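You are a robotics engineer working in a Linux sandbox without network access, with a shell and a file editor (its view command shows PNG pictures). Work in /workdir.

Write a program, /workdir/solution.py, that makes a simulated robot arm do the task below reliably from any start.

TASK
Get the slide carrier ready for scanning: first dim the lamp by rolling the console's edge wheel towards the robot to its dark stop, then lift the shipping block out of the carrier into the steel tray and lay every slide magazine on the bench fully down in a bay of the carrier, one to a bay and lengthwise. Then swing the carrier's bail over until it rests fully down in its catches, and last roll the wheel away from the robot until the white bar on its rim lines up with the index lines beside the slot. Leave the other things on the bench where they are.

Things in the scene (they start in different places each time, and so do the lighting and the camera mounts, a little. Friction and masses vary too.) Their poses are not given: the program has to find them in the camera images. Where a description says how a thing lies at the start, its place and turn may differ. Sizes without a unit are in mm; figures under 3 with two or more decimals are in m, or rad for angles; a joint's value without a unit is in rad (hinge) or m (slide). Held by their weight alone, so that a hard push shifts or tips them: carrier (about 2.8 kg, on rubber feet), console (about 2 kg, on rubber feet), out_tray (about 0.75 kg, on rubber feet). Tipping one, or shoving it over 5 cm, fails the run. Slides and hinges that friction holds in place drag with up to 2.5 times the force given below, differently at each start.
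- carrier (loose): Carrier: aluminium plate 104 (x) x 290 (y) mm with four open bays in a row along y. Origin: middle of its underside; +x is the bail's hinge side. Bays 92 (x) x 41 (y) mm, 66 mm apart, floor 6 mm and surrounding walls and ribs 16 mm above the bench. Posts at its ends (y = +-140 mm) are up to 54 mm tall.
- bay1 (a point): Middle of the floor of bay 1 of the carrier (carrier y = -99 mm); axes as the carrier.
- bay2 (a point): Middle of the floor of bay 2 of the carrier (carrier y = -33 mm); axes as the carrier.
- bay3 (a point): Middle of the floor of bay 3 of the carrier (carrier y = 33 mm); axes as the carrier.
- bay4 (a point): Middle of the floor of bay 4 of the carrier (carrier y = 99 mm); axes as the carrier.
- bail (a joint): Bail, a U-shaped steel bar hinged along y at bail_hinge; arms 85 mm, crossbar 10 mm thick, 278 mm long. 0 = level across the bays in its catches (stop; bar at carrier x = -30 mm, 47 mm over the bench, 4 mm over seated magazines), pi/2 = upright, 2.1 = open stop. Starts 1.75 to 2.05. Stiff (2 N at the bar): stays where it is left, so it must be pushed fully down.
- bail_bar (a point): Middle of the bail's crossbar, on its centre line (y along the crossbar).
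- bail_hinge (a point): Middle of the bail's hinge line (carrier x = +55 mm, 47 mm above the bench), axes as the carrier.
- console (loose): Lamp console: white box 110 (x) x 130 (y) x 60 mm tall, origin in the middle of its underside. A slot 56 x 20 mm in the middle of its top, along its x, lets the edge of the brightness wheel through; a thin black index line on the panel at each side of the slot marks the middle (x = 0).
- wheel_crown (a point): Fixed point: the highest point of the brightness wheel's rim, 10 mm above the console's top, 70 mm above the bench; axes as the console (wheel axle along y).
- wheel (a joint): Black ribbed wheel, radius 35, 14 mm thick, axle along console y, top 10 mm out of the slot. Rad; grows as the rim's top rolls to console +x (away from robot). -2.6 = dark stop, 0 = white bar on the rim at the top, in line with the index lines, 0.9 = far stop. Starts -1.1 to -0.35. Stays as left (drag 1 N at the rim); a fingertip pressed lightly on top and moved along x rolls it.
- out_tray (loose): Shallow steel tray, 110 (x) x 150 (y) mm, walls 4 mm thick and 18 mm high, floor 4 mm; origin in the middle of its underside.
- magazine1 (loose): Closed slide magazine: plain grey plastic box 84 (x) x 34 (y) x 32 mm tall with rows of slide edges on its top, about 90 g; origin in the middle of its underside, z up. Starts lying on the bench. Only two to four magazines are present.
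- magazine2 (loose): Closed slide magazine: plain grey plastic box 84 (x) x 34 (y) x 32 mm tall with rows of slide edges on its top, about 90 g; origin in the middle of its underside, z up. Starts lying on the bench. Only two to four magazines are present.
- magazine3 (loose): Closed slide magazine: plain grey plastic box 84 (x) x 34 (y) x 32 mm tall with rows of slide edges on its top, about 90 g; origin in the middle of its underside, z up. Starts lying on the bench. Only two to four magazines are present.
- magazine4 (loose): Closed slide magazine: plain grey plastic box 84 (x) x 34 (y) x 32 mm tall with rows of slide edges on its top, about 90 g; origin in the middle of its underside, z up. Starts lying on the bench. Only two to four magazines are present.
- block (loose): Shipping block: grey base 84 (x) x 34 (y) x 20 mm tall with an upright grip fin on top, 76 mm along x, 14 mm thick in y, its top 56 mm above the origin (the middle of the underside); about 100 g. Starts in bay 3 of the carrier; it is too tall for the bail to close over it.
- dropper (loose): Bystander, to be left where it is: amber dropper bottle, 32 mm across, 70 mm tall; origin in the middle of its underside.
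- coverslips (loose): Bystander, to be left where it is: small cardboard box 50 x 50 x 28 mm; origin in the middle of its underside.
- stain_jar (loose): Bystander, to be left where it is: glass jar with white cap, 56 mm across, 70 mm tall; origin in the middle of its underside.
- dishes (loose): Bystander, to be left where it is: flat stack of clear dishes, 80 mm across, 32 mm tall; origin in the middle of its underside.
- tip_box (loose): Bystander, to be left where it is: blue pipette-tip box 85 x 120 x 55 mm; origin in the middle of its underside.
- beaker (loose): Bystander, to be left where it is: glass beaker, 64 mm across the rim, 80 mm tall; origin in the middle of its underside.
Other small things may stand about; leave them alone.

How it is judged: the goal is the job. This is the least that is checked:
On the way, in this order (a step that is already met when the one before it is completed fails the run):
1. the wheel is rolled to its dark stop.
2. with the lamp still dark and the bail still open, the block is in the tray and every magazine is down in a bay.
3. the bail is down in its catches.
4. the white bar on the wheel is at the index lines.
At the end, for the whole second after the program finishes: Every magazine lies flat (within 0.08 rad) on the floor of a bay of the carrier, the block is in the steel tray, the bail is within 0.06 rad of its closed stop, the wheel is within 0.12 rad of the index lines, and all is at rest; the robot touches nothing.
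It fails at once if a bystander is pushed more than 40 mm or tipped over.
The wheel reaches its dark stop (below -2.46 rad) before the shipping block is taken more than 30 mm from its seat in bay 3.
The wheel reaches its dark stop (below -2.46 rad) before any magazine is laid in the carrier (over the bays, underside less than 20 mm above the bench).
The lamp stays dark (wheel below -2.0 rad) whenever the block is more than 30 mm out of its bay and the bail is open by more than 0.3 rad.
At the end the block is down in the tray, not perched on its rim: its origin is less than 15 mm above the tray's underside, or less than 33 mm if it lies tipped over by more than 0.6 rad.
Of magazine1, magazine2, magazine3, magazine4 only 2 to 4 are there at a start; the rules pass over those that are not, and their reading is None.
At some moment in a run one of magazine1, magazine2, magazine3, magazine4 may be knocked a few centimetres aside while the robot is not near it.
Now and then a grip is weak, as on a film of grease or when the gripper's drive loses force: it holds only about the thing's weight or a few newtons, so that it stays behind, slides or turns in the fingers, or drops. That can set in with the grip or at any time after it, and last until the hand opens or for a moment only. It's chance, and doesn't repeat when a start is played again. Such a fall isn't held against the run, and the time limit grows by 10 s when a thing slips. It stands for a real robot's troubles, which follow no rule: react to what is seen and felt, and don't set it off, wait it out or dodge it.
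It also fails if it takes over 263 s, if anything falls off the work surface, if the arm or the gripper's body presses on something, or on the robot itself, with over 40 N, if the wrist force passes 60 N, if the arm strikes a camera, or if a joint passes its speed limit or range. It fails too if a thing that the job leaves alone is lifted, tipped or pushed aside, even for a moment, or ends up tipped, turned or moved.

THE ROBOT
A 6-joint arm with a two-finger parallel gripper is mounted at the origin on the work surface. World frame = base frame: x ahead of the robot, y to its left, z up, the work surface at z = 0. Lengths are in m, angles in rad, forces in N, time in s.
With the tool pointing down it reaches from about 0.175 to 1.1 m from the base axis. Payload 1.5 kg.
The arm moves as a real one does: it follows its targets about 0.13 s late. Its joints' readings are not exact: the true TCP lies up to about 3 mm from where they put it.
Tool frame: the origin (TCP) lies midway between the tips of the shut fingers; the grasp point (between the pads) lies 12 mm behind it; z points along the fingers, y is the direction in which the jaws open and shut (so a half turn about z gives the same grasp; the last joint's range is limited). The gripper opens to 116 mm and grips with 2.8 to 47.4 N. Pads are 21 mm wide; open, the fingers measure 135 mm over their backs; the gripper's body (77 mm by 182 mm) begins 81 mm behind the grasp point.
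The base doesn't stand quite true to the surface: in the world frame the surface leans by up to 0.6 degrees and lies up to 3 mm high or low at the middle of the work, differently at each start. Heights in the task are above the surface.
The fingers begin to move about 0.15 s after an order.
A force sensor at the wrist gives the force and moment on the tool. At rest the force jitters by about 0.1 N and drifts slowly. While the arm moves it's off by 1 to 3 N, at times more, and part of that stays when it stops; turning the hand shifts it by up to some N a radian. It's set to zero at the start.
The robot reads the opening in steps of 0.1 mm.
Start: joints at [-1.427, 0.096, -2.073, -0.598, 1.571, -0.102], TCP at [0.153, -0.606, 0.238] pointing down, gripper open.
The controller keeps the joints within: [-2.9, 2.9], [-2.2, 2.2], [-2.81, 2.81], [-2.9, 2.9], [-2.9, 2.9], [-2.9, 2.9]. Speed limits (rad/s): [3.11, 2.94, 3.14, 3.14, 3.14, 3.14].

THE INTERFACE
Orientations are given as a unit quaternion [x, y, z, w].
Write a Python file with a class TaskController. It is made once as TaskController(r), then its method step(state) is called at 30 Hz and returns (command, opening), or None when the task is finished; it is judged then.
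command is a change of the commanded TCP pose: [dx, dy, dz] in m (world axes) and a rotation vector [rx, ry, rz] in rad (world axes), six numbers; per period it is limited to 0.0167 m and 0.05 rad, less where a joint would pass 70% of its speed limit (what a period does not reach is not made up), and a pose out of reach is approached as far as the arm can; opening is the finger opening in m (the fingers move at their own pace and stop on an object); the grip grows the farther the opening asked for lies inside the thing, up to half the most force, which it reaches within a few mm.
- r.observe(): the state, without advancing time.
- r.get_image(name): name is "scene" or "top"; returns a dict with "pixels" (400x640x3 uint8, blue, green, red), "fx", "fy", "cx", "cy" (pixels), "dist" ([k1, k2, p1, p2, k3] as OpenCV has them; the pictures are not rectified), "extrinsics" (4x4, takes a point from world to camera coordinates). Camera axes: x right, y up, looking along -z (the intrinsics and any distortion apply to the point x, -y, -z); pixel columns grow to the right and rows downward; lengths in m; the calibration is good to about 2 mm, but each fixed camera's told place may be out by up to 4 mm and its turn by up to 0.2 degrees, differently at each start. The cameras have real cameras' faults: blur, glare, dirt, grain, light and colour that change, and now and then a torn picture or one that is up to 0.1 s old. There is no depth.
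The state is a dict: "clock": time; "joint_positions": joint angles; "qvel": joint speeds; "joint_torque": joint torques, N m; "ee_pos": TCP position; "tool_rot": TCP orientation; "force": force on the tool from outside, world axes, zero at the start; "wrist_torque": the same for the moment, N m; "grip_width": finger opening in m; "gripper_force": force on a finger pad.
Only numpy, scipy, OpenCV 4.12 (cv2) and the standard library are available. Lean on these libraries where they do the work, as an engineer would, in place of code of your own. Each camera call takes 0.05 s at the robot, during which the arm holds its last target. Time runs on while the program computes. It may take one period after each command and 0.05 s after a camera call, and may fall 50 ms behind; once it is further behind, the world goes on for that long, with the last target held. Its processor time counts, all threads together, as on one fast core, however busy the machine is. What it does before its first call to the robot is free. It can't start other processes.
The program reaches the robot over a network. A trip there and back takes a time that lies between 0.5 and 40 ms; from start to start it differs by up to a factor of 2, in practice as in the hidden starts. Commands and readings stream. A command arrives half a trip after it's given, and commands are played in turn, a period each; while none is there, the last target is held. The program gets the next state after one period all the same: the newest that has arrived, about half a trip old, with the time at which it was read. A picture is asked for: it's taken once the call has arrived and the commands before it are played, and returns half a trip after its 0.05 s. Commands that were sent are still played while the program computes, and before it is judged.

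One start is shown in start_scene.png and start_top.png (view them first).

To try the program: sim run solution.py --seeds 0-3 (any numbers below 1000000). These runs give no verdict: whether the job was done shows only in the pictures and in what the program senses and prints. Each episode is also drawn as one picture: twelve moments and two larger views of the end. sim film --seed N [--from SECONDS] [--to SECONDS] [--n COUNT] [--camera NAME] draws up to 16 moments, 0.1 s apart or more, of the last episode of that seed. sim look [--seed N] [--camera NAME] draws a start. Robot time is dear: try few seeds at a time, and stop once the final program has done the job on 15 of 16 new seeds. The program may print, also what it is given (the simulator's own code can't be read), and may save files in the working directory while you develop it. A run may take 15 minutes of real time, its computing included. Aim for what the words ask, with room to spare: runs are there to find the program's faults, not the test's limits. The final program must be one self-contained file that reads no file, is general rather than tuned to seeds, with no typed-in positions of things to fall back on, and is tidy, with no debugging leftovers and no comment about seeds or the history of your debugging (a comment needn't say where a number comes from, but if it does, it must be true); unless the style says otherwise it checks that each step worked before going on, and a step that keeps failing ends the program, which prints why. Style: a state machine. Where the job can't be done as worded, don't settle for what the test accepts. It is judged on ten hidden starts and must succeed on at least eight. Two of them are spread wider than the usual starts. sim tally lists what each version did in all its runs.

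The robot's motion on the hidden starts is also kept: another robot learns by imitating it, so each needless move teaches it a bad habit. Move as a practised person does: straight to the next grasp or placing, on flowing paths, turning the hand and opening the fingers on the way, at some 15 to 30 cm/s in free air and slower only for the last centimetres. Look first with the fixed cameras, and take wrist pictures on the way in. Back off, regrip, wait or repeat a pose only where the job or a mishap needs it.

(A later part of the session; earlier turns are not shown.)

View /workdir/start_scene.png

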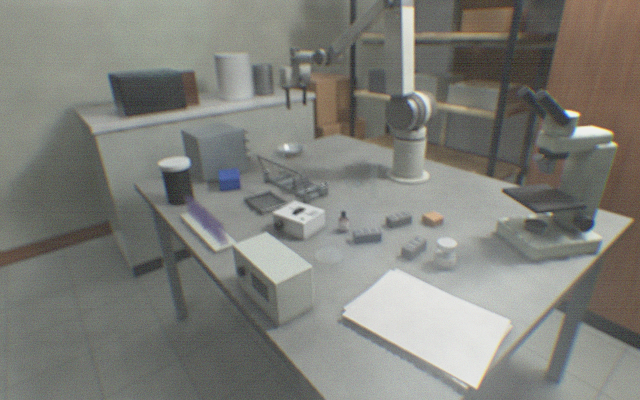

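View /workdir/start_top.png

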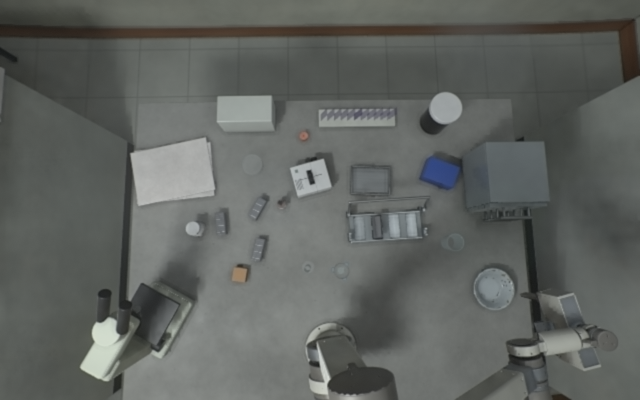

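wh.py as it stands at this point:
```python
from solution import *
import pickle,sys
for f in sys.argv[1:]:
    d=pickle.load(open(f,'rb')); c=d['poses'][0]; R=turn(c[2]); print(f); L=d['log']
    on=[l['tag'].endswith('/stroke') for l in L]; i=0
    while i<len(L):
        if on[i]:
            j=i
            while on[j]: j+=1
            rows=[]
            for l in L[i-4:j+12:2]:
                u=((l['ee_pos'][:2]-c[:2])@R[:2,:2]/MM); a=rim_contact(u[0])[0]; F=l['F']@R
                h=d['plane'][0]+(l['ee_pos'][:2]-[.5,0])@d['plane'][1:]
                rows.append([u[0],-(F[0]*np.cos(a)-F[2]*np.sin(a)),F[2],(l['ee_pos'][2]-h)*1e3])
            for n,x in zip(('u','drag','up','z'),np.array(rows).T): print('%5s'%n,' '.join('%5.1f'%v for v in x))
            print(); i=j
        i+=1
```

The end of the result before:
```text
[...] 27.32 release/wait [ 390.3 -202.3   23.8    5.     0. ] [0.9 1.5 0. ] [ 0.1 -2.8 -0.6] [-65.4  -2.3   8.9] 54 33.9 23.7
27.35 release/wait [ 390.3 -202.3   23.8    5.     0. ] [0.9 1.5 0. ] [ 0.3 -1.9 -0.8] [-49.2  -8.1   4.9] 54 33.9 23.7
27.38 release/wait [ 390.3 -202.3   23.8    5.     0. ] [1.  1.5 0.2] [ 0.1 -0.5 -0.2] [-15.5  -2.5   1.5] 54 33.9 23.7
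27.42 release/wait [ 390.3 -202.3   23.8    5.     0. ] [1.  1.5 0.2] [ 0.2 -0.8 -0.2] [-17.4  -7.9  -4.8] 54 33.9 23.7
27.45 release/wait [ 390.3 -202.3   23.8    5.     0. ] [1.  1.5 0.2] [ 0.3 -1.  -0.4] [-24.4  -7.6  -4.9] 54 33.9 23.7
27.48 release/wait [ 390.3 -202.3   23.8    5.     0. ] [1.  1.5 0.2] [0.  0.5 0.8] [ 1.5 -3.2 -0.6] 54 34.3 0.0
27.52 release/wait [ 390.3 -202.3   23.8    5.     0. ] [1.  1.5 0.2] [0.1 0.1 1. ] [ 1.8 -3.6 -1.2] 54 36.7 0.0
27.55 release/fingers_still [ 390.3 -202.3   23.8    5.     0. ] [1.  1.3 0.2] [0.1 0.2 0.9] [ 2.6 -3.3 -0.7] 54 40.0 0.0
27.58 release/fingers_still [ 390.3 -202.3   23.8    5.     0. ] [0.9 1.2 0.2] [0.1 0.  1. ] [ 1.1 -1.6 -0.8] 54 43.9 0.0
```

```bash
cd /workdir && export OMP_NUM_THREADS=1 OPENBLAS_NUM_THREADS=1; cat view.py; cat > v5.py <<'E'
from view import *
d=getlog(sys.argv[1]); cams,P=pictures(d); b=Bench(cams); b.plane=d['plane']; c=Thing(b,CARRIER,d['poses'][1]); print([(i,round(s['clock'],1)) for i,(p,s) in enumerate(P)])
p=P[0][0]
cv2.imwrite('/tmp/m0.png',np.vstack([np.hstack([draw(q,bx,c.at(0,0,20),(62,36),6) for bx in ([],[c.boxes()])]) for q in p]))
E
python3 v5.py logs/r223702_10560.pkl
```

```text
from solution import *
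from show import last
import pickle,sys
from t7 import draw
def sets(d):
    out=[];cur={}
    for n,x in d['pics'][1:]:
        if n=='state': out.append((cur,x)); cur={}
        else: cur.setdefault(n,[]).append(x)
    return out
def pictures(d,correct=True):
    S=sets(d); cams=[Camera(S[0][0]['top'][0],.75),Camera(S[0][0]['scene'][0],1.)]
    if correct:
        for c,e in zip(cams,d['errors']): c.correct(e)
    return cams,[([Picture(c,im[n],st) for c,n in zip(cams,('top','scene')) if n in im],st) for im,st in S]
def getlog(f): return pickle.load(open(last(int(f)) if f.isdigit() else f,'rb'))
if __name__=='__main__':
    d=getlog(sys.argv[1]); cams,P=pictures(d); T=[]
    for i in map(int,sys.argv[2:]):
        pics,st=P[i]
        r=[draw(p,[p.hand],st['ee_pos']+[0,0,.08],(55,50),5) for p in pics]
        cv2.putText(r[0],'%d %.1f'%(i,st['clock']),(3,15),0,.5,(0,255,255),1); T.append(np.vstack(r))
    cv2.imwrite('/tmp/m0.png',np.hstack(T))
[(0, 0.2), (1, 14.3), (2, 18.1), (3, 21.7), (4, 28.8), (5, 33.6), (6, 39.6), (7, 43.0), (8, 50.4), (9, 55.9), (10, 62.5), (11, 75.3), (12, 78.2)]
```

View /tmp/m0.png

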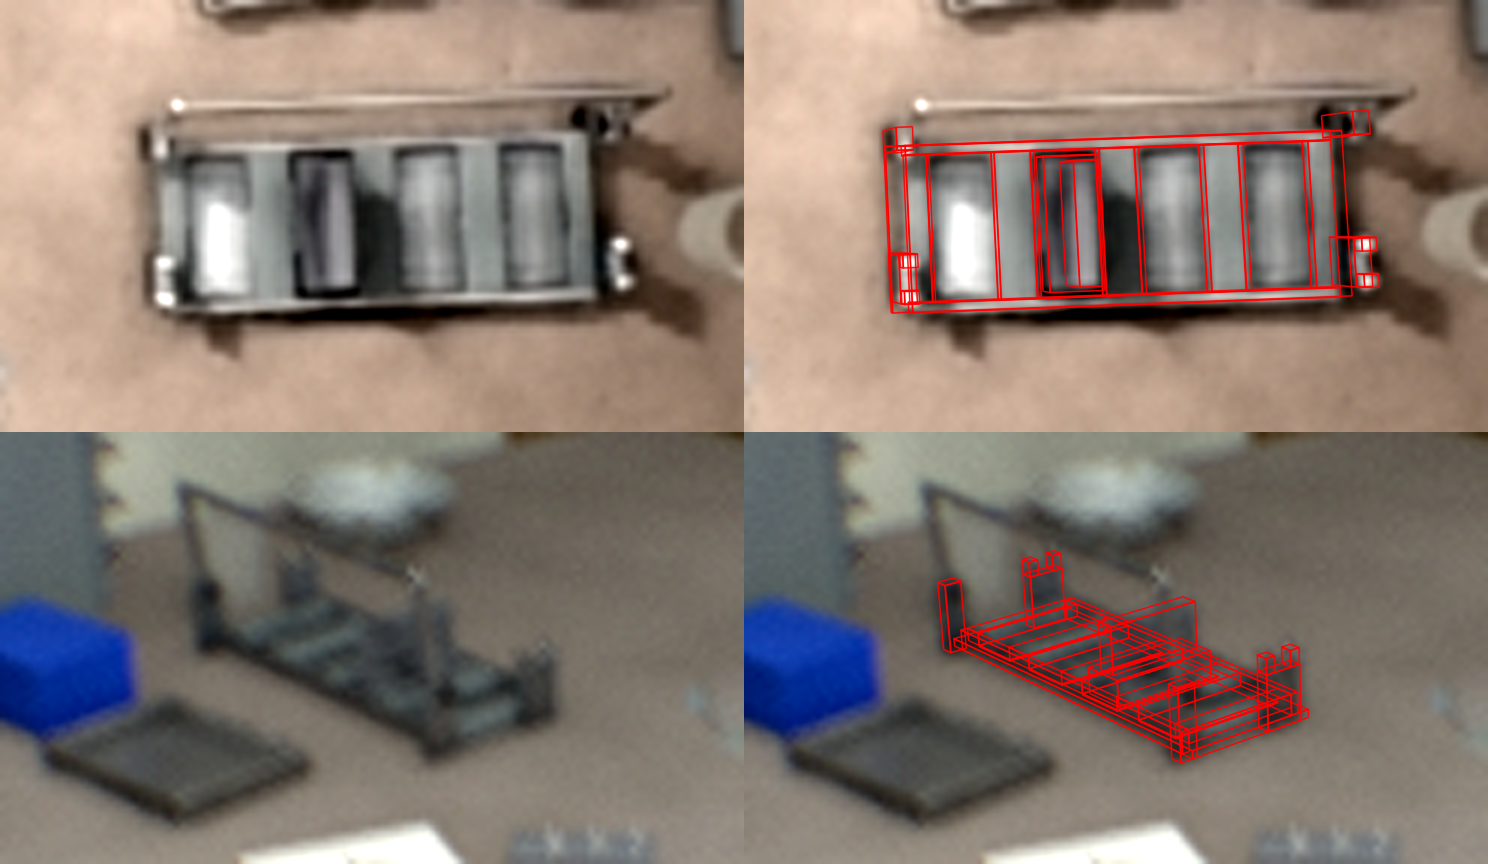

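```bash
cd /workdir && export OMP_NUM_THREADS=1 OPENBLAS_NUM_THREADS=1; sed -i 's/L\[i-4:j+12:2\]/L[i-6:j+14:2]/' wh.py; python3 wh.py logs/r223705_10561.pkl logs/r223699_10559.pkl logs/r223702_10560.pkl; cat wv.py
```

```text
logs/r223705_10561.pkl
    u  24.7  24.8  25.1  25.3  25.3  25.3  25.3  25.4  24.2  22.0  19.1  15.8  12.9  10.4   6.8   2.8  -1.3  -5.2  -8.7 -11.8 -14.6 -18.1 -21.0 -22.9 -24.2 -25.1 -25.4 -26.4 -27.7 -24.6 -15.1
 drag   0.1   1.0   1.8   2.1   1.9   1.8   1.9   1.1  -2.7  -2.5  -2.4  -2.1  -3.8  -3.3  -2.3  -1.6  -1.8  -2.2  -2.2  -1.8  -1.8  -2.4  -2.2  -1.7  -1.7  -1.3   0.1   0.1   0.6   1.0   1.1
   up  -0.1   1.5   4.1   4.0   4.3   4.3   4.1   4.6   6.7   9.1   8.7   8.7  15.1  13.4  13.2  10.8   8.4   7.1   7.5   9.7  12.0   6.9   7.9   8.9   9.3   6.6  -0.0  -0.3   0.1  -0.3  -0.5
    z  68.8  67.5  66.5  66.1  66.1  66.1  66.1  66.2  66.0  66.6  67.7  68.6  69.6  70.7  70.9  70.9  71.0  71.0  70.9  70.7  70.2  68.6  67.3  66.5  65.8  65.4  66.4  69.0  72.3  75.8  81.4

    u  23.7  23.9  24.5  24.8  24.9  24.9  25.5  25.9  24.5  22.5  19.8  16.7  13.3  11.5   8.1   4.4   2.1   1.6   3.3   5.0   2.8
 drag   0.2   0.2   2.2   2.2   1.8   1.9   1.2   0.2  -2.8  -3.0  -2.9  -2.8  -2.1 -10.7  -9.0  -5.0  -1.9   0.2  -0.1  -1.5  -0.5
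   up   0.2   0.4   3.1   2.6   2.7   3.3   1.7   1.8   5.8  10.1  10.3  10.4  14.4   9.1   8.5   5.4   1.5  -1.2  -0.2   0.7   0.8
    z  69.1  68.0  67.1  66.8  66.9  66.7  66.6  66.9  66.2  66.3  67.3  68.2  68.9  70.7  71.0  71.0  71.1  73.2  79.8  89.0  96.4

    u -26.1 -26.0 -25.6 -25.5 -25.4 -25.1 -24.4 -22.5 -19.3 -15.5 -10.8  -7.4  -4.6  -1.7   1.4   4.7   8.1  11.8  14.8  17.0  19.1  21.1  22.7  23.8  24.6  24.4  23.3  21.8  18.3   9.8
 drag   0.0  -0.2  -0.7  -0.6   0.3   1.2   2.3   2.7   2.5   2.5   3.8   2.5   2.5   2.5   2.3   1.8   1.9   1.7   2.3   2.0   1.8   1.9   1.6   1.8   1.5   0.3  -1.3  -0.2  -0.7   0.2
   up   0.2   1.4   5.4   4.9   4.3   3.8   3.4   6.1   9.7   8.9  15.0   7.9   7.3   7.0   7.3   7.0   7.8   7.6   2.5   4.7   6.5   6.1   5.6   5.9   4.7   6.3   0.2  -0.0   1.2   0.7
    z  68.4  67.2  66.3  65.8  65.9  66.1  66.5  67.0  67.7  68.6  70.3  70.9  71.0  71.0  71.1  71.1  71.1  70.9  70.2  69.0  68.1  67.3  66.8  66.2  66.0  65.9  66.9  71.9  78.6  81.7

    u -24.7 -25.1 -25.0 -24.9 -24.8 -24.8 -24.8 -24.9 -23.9 -21.1 -17.1 -13.0  -8.3  -5.4  -2.6   0.0   2.6   5.3   7.9  10.2  11.9  12.8  13.3  13.3  12.8  10.4  10.4  13.3
 drag   0.4   0.2  -1.2  -0.8   0.2  -0.4  -0.8  -1.1   3.7   4.2   3.3   7.2   2.4   2.2   2.1   1.7   1.8   2.2   2.1   1.2   1.5   1.7   1.6  -0.2  -1.9   0.5   0.5   0.3
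   up  -0.3   0.1   5.5   5.1   3.1   3.9   4.7   9.3  17.9  21.4  17.0  27.4  15.4  12.7  11.1   8.9   7.7   9.1  10.1  10.0   8.9   7.9   6.8   5.6   1.3  -1.3  -0.8  -0.2
    z  70.3  68.1  66.6  66.0  66.4  66.4  66.3  65.6  65.3  66.1  67.6  69.0  70.7  70.9  71.0  71.0  71.0  71.0  70.9  70.9  70.7  70.7  70.6  70.7  70.9  73.3  81.4  93.7

    u  -1.3  -1.2  -0.0   0.7   0.7   0.7   0.8   1.4   2.2   3.5   4.2   3.7   1.1   0.2   2.1
 drag   0.2   0.2   1.7   1.9   1.9   1.8   1.2   1.5   2.2   2.3   1.2  -1.6   0.8   0.5   0.2
   up   0.2   0.2   9.4   6.3   5.8   5.8   2.0   1.6   7.2  10.7   4.0   0.9  -1.0  -0.6   0.3
    z  72.5  71.3  71.0  71.1  71.1  71.1  71.2  71.2  71.1  71.0  71.1  71.2  73.2  81.4  93.7

    u   1.4   1.5   2.7   3.3   3.4   3.4   3.4   3.3   3.3   3.3   3.4   3.3   3.0   2.8   2.1   1.2  -0.5  -3.3  -5.0  -5.4  -4.2
 drag   0.1  -0.2   1.9   1.7   2.0   1.8   1.9   1.9   1.8   1.7   1.8  -1.7  -1.7  -2.0  -2.3  -2.2  -0.4   0.3  -0.1   0.5   0.6
   up   0.1   0.1   9.7   6.0   5.8   5.9   5.8   5.9   5.8   5.9   4.1   5.3  10.4  11.2   8.0   2.6  -0.3  -0.6   0.1   0.7   0.3
    z  72.5  71.2  71.0  71.0  71.1  71.1  71.1  71.1  71.1  71.0  71.1  71.1  71.0  71.0  71.0  71.2  71.7  74.0  80.8  91.1 102.0

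logs/r223699_10559.pkl
    u  24.3  24.4  24.9  25.0  25.0  25.0  25.0  24.9  23.5  21.0  17.8  14.1  11.6   8.1   4.1   0.0  -4.0  -7.8 -11.3 -14.5 -18.0 -20.9 -22.8 -24.0 -24.9 -25.6 -25.8 -27.1 -27.0 -20.1
 drag  -0.1   0.7   1.3   1.9   1.8   1.5   1.5   0.4  -2.7  -3.0  -2.5  -2.5  -3.7  -2.2  -1.3  -1.4  -1.4  -1.6  -1.7  -1.4  -2.1  -1.7  -1.4  -1.7  -1.8  -1.4   0.0  -0.2   1.5   0.1
   up   0.2   1.5   4.1   4.0   3.9   3.8   3.8   5.2   7.8  10.1  10.5   9.9  13.9  12.9  11.2   9.9   7.9   6.8   6.9   8.8   5.1   5.8   7.8   9.1   9.9   3.7   0.0   0.0  -0.3  -0.2
    z  69.3  68.0  67.1  66.7  66.8  66.8  66.8  66.7  66.5  67.3  68.4  69.3  70.8  71.5  71.5  71.5  71.5  71.5  71.4  71.0  69.7  68.4  67.3  66.6  66.0  66.1  68.1  71.5  75.0  79.8

    u  23.3  23.5  23.9  24.2  24.4  24.4  24.9  25.1  23.7  21.4  18.4  14.8  11.9   8.8   5.0   1.1  -2.5  -4.7  -5.0  -3.6  -2.4  -5.1
 drag   0.1   0.5   1.4   1.6   1.4   1.5   1.3  -0.2  -2.4  -2.7  -2.7  -2.6  -4.0  -2.7  -7.2  -6.2  -4.5  -1.2  -0.0   0.2  -0.5  -1.1
   up  -0.2   0.4   3.4   2.8   2.7   3.5   1.8   2.2   6.7  11.1  11.9  11.1  16.5  13.7   6.7   6.4   4.7   0.4  -1.1  -0.3   0.2   1.7
    z  69.8  68.6  67.7  67.4  67.5  67.4  67.3  67.5  66.8  67.2  68.2  69.1  70.4  71.4  71.6  71.6  71.5  71.7  74.1  80.7  90.0  98.1

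    u -26.2 -26.0 -25.6 -25.5 -25.3 -25.1 -24.1 -21.8 -18.3 -14.0  -8.9  -5.8  -2.8   0.3   3.5   6.8  10.1  13.5  16.0  18.4  20.6  22.3  23.5  24.4  24.7  24.1  22.5  20.4  13.8
 drag   0.1  -0.0  -0.2  -0.2   1.0   2.0   2.4   2.3   2.4   6.3   1.7   2.0   2.3   2.2   2.2   2.0   2.3   1.7   2.1   1.6   1.8   1.9   2.0   1.7   1.6  -2.1   0.0  -0.5   0.3
   up  -0.0   1.4   5.1   4.9   4.3   3.6   3.6   5.6   7.8  21.4   7.4   8.0   7.7   7.6   7.4   6.5   6.2   6.6   5.4   6.6   5.9   5.2   5.6   5.4   5.6   3.3  -0.7   0.7  -0.0
    z  69.0  67.8  66.8  66.4  66.5  66.7  67.1  67.9  68.6  69.7  71.4  71.5  71.5  71.5  71.6  71.6  71.5  71.2  69.9  68.8  68.1  67.5  67.0  66.6  66.5  66.6  69.2  75.7  80.8

    u -24.5 -24.9 -24.5 -24.4 -24.4 -24.3 -24.3 -24.2 -23.0 -19.4 -15.4 -10.5  -7.2  -4.4  -1.5   1.5   4.4   7.3   9.9  11.9  13.2  13.8  13.8  13.7  11.0   9.6  10.6
 drag   0.2  -0.6  -1.1  -0.6   0.5   0.1  -0.6   1.2   3.5   2.7   1.8   2.6   1.8   1.9   2.1   1.9   1.9   1.7   1.4   1.3   1.3  -0.4   0.5  -2.6   0.3   0.3  -0.4
   up  -0.2   1.9   7.8   8.2   4.5   5.5   6.6  10.8  18.0  15.2  10.1  13.1   9.0   8.3   8.0   7.4   7.4   8.6   9.0   9.0   8.5   2.8   8.6   4.0  -1.2  -1.2   0.2
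    z  70.2  68.1  66.8  66.3  66.8  66.8  66.7  66.3  66.2  67.5  68.9  70.9  71.5  71.5  71.5  71.5  71.6  71.5  71.4  71.3  71.1  70.8  70.7  71.1  72.9  80.1  92.0

    u  -1.5  -1.3  -0.4   0.4   0.4   0.4   0.5   1.1   2.4   3.6   3.6   2.0  -0.1  -0.2   1.2
 drag  -0.0  -0.0   2.2   1.6   1.7   1.7   2.0   2.0   2.1   1.6  -1.7   0.1   0.3   0.3   0.3
   up  -0.2  -0.0   8.9   3.9   3.7   3.7   2.4   5.2   8.6   6.1   5.7  -1.3  -0.8  -0.2   0.9
    z  73.4  72.1  71.5  71.6  71.6  71.6  71.6  71.5  71.5  71.6  71.6  72.0  76.5  86.5  99.1

logs/r223702_10560.pkl
    u  25.0  25.1  25.6  25.7  25.7  25.7  25.7  25.7  24.5  22.2  19.0  15.3  12.6   9.2   5.1   1.0  -2.9  -6.7 -10.2 -13.4 -16.9 -19.9 -21.8 -23.2 -24.1 -24.8 -24.9 -26.0 -25.9 -19.5
 drag  -0.2   1.0   1.4   1.5   1.4   1.4   1.3   0.8  -1.9  -2.0  -2.1  -1.4  -2.5  -2.0  -1.3  -1.3  -1.4  -1.5  -1.2  -0.9  -2.0  -1.2  -0.8  -1.1  -0.8  -1.0   0.2  -0.3   1.2   0.2
   up  -0.1   2.0   4.2   3.7   4.0   3.8   3.8   4.3   7.9  10.8  10.9  10.4  14.3  12.5  11.2  10.0   7.8   6.7   7.2   8.9   5.1   5.6   7.0   8.1   8.8   4.2  -0.3   0.2  -0.1   0.0
    z  69.5  68.2  67.3  66.9  66.9  66.9  66.9  67.0  66.7  67.4  68.4  69.4  70.9  71.7  71.7  71.7  71.8  71.8  71.7  71.3  70.1  68.7  67.8  67.0  66.4  66.3  68.3  71.5  74.5  79.0

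    u  23.2  23.8  24.4  24.7  24.8  25.0  25.6  26.0  24.7  22.6  19.9  16.6  13.6  11.0   7.5   3.8   1.2  -0.6   0.3   1.9   2.7   2.4
 drag  -0.0   0.7   1.6   1.7   1.3   1.7   1.2  -0.1  -1.6  -2.0  -1.7  -2.2  -3.2  -9.0  -7.6  -7.2  -1.1   0.2  -0.1   0.4   0.2  -0.2
   up   0.1   0.7   3.1   2.3   2.5   3.1   1.6   1.3   5.9  10.3  10.5  10.4  16.2   9.3   7.9   7.1   1.0  -1.0  -1.7  -0.5  -0.1   0.6
    z  70.1  69.1  68.2  67.9  68.0  67.9  67.8  68.0  67.2  67.2  68.1  69.1  70.3  71.6  71.7  71.7  72.0  72.3  76.8  85.8  98.0 112.4

    u -25.0 -24.9 -24.5 -24.3 -24.2 -24.1 -23.3 -21.2 -17.9 -14.3  -9.5  -6.1  -3.2  -0.2   2.8   6.0   9.3  12.9  15.8  18.1  20.3  22.4  24.0  25.1  25.9  25.8  24.7  23.0  19.3  10.8
 drag  -0.4  -0.3  -0.1   0.4   0.3   1.1   2.4   2.6   2.5   1.5   2.4   1.6   1.9   1.6   1.3   1.7   2.1   1.6   2.0   2.0   1.8   1.6   1.2   1.6   1.0  -0.3  -1.9  -0.8  -1.0  -0.2
   up  -0.1   0.8   4.3   3.6   3.9   3.3   3.4   5.3   8.1   8.2  13.3   8.4   8.2   7.4   6.8   6.6   7.3   7.4   3.0   4.7   5.4   5.5   5.2   5.6   4.6   6.2  -0.0  -0.9   0.5   0.4
    z  69.7  68.4  67.4  67.1  67.1  67.2  67.5  68.1  68.8  69.6  71.3  71.8  71.8  71.8  71.9  71.8  71.8  71.5  70.7  69.5  68.6  67.9  67.2  66.6  66.3  66.2  67.1  71.7  78.1  81.0

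    u -23.0 -23.5 -23.5 -23.4 -23.4 -23.4 -23.4 -23.7 -22.8 -19.9 -16.1 -12.1  -7.5  -4.6  -1.9   0.8   3.5   6.4   9.3  11.8  13.5  14.4  14.7  14.6  12.9  11.3  13.1  17.5
 drag   0.1   0.1  -0.5   0.0  -0.3  -0.4  -0.9  -0.5   3.2   3.5   2.8   6.7   1.7   1.5   1.3   1.6   1.2   1.4   1.4   1.2   0.9   1.2   1.0  -1.8   0.2   0.9   0.1   0.2
   up  -0.0   0.1   5.8   5.4   3.4   4.2   4.5   8.5  16.1  19.0  16.0  25.1  13.8  11.9  10.0   8.4   7.0   8.2  10.3   9.9   8.7   7.3   5.5   6.0  -0.9  -1.1   0.0   0.7
    z  71.7  69.5  67.7  67.1  67.6  67.6  67.5  66.8  66.5  67.3  68.6  70.0  71.6  71.7  71.8  71.7  71.8  71.7  71.7  71.5  71.4  71.3  71.2  71.2  72.0  76.7  87.0  99.9

    u  -1.1  -1.1  -0.5   0.3   0.3   0.3   0.4   1.0   2.1   2.8   2.2  -0.1  -0.8   1.4
 drag  -0.4  -0.1   1.6   1.4   1.3   1.3   1.4   1.6   1.3   0.3  -1.6  -0.1  -0.0  -0.2
   up   0.0   0.2   9.5   4.1   3.8   3.9   3.3   6.2   8.3   1.2   1.0  -1.6  -0.5   0.3
    z  74.0  72.6  71.8  71.9  71.9  71.9  71.9  71.8  71.7  72.0  72.0  74.1  82.3  94.2

from view import *
T=[]
for f in sys.argv[1:]:
    d=getlog(f); cams,P=pictures(d); b=Bench(cams); b.plane=d['plane']; b.console=Thing(b,CONSOLE,d['poses'][0])
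    for pics,st in P:
        if len(pics)==1:
            a=b.find_wheel_bar(pics[0]); z=12; o=draw(pics[0],[],b.console.at(0,0,65),(13,13),z); u0=cams[0].project(b.console.at(0,0,65)).astype(int)-13
            for p,c in [(b.console.at(0,y,60),(0,255,0)) for y in (-30,-15,15,30)]+[(b.console.at(0,0,70),(255,0,0))]+([(b.console.at(35*np.sin(a),0,35+35*np.cos(a)),(0,0,255))] if a is not None else []):
                cv2.circle(o,np.round((cams[0].project(p)-u0+.5)*z-.5).astype(int),2,c,-1)
            cv2.putText(o,'%s %.3f'%(f[-9:-4],9 if a is None else a),(3,15),0,.5,(0,0,255),1); T.append(o)
T+=[0*T[0]]*(-len(T)%6)
cv2.imwrite('/tmp/m0.png',np.vstack([np.hstack(T[i:i+6]) for i in range(0,len(T),6)]))
```

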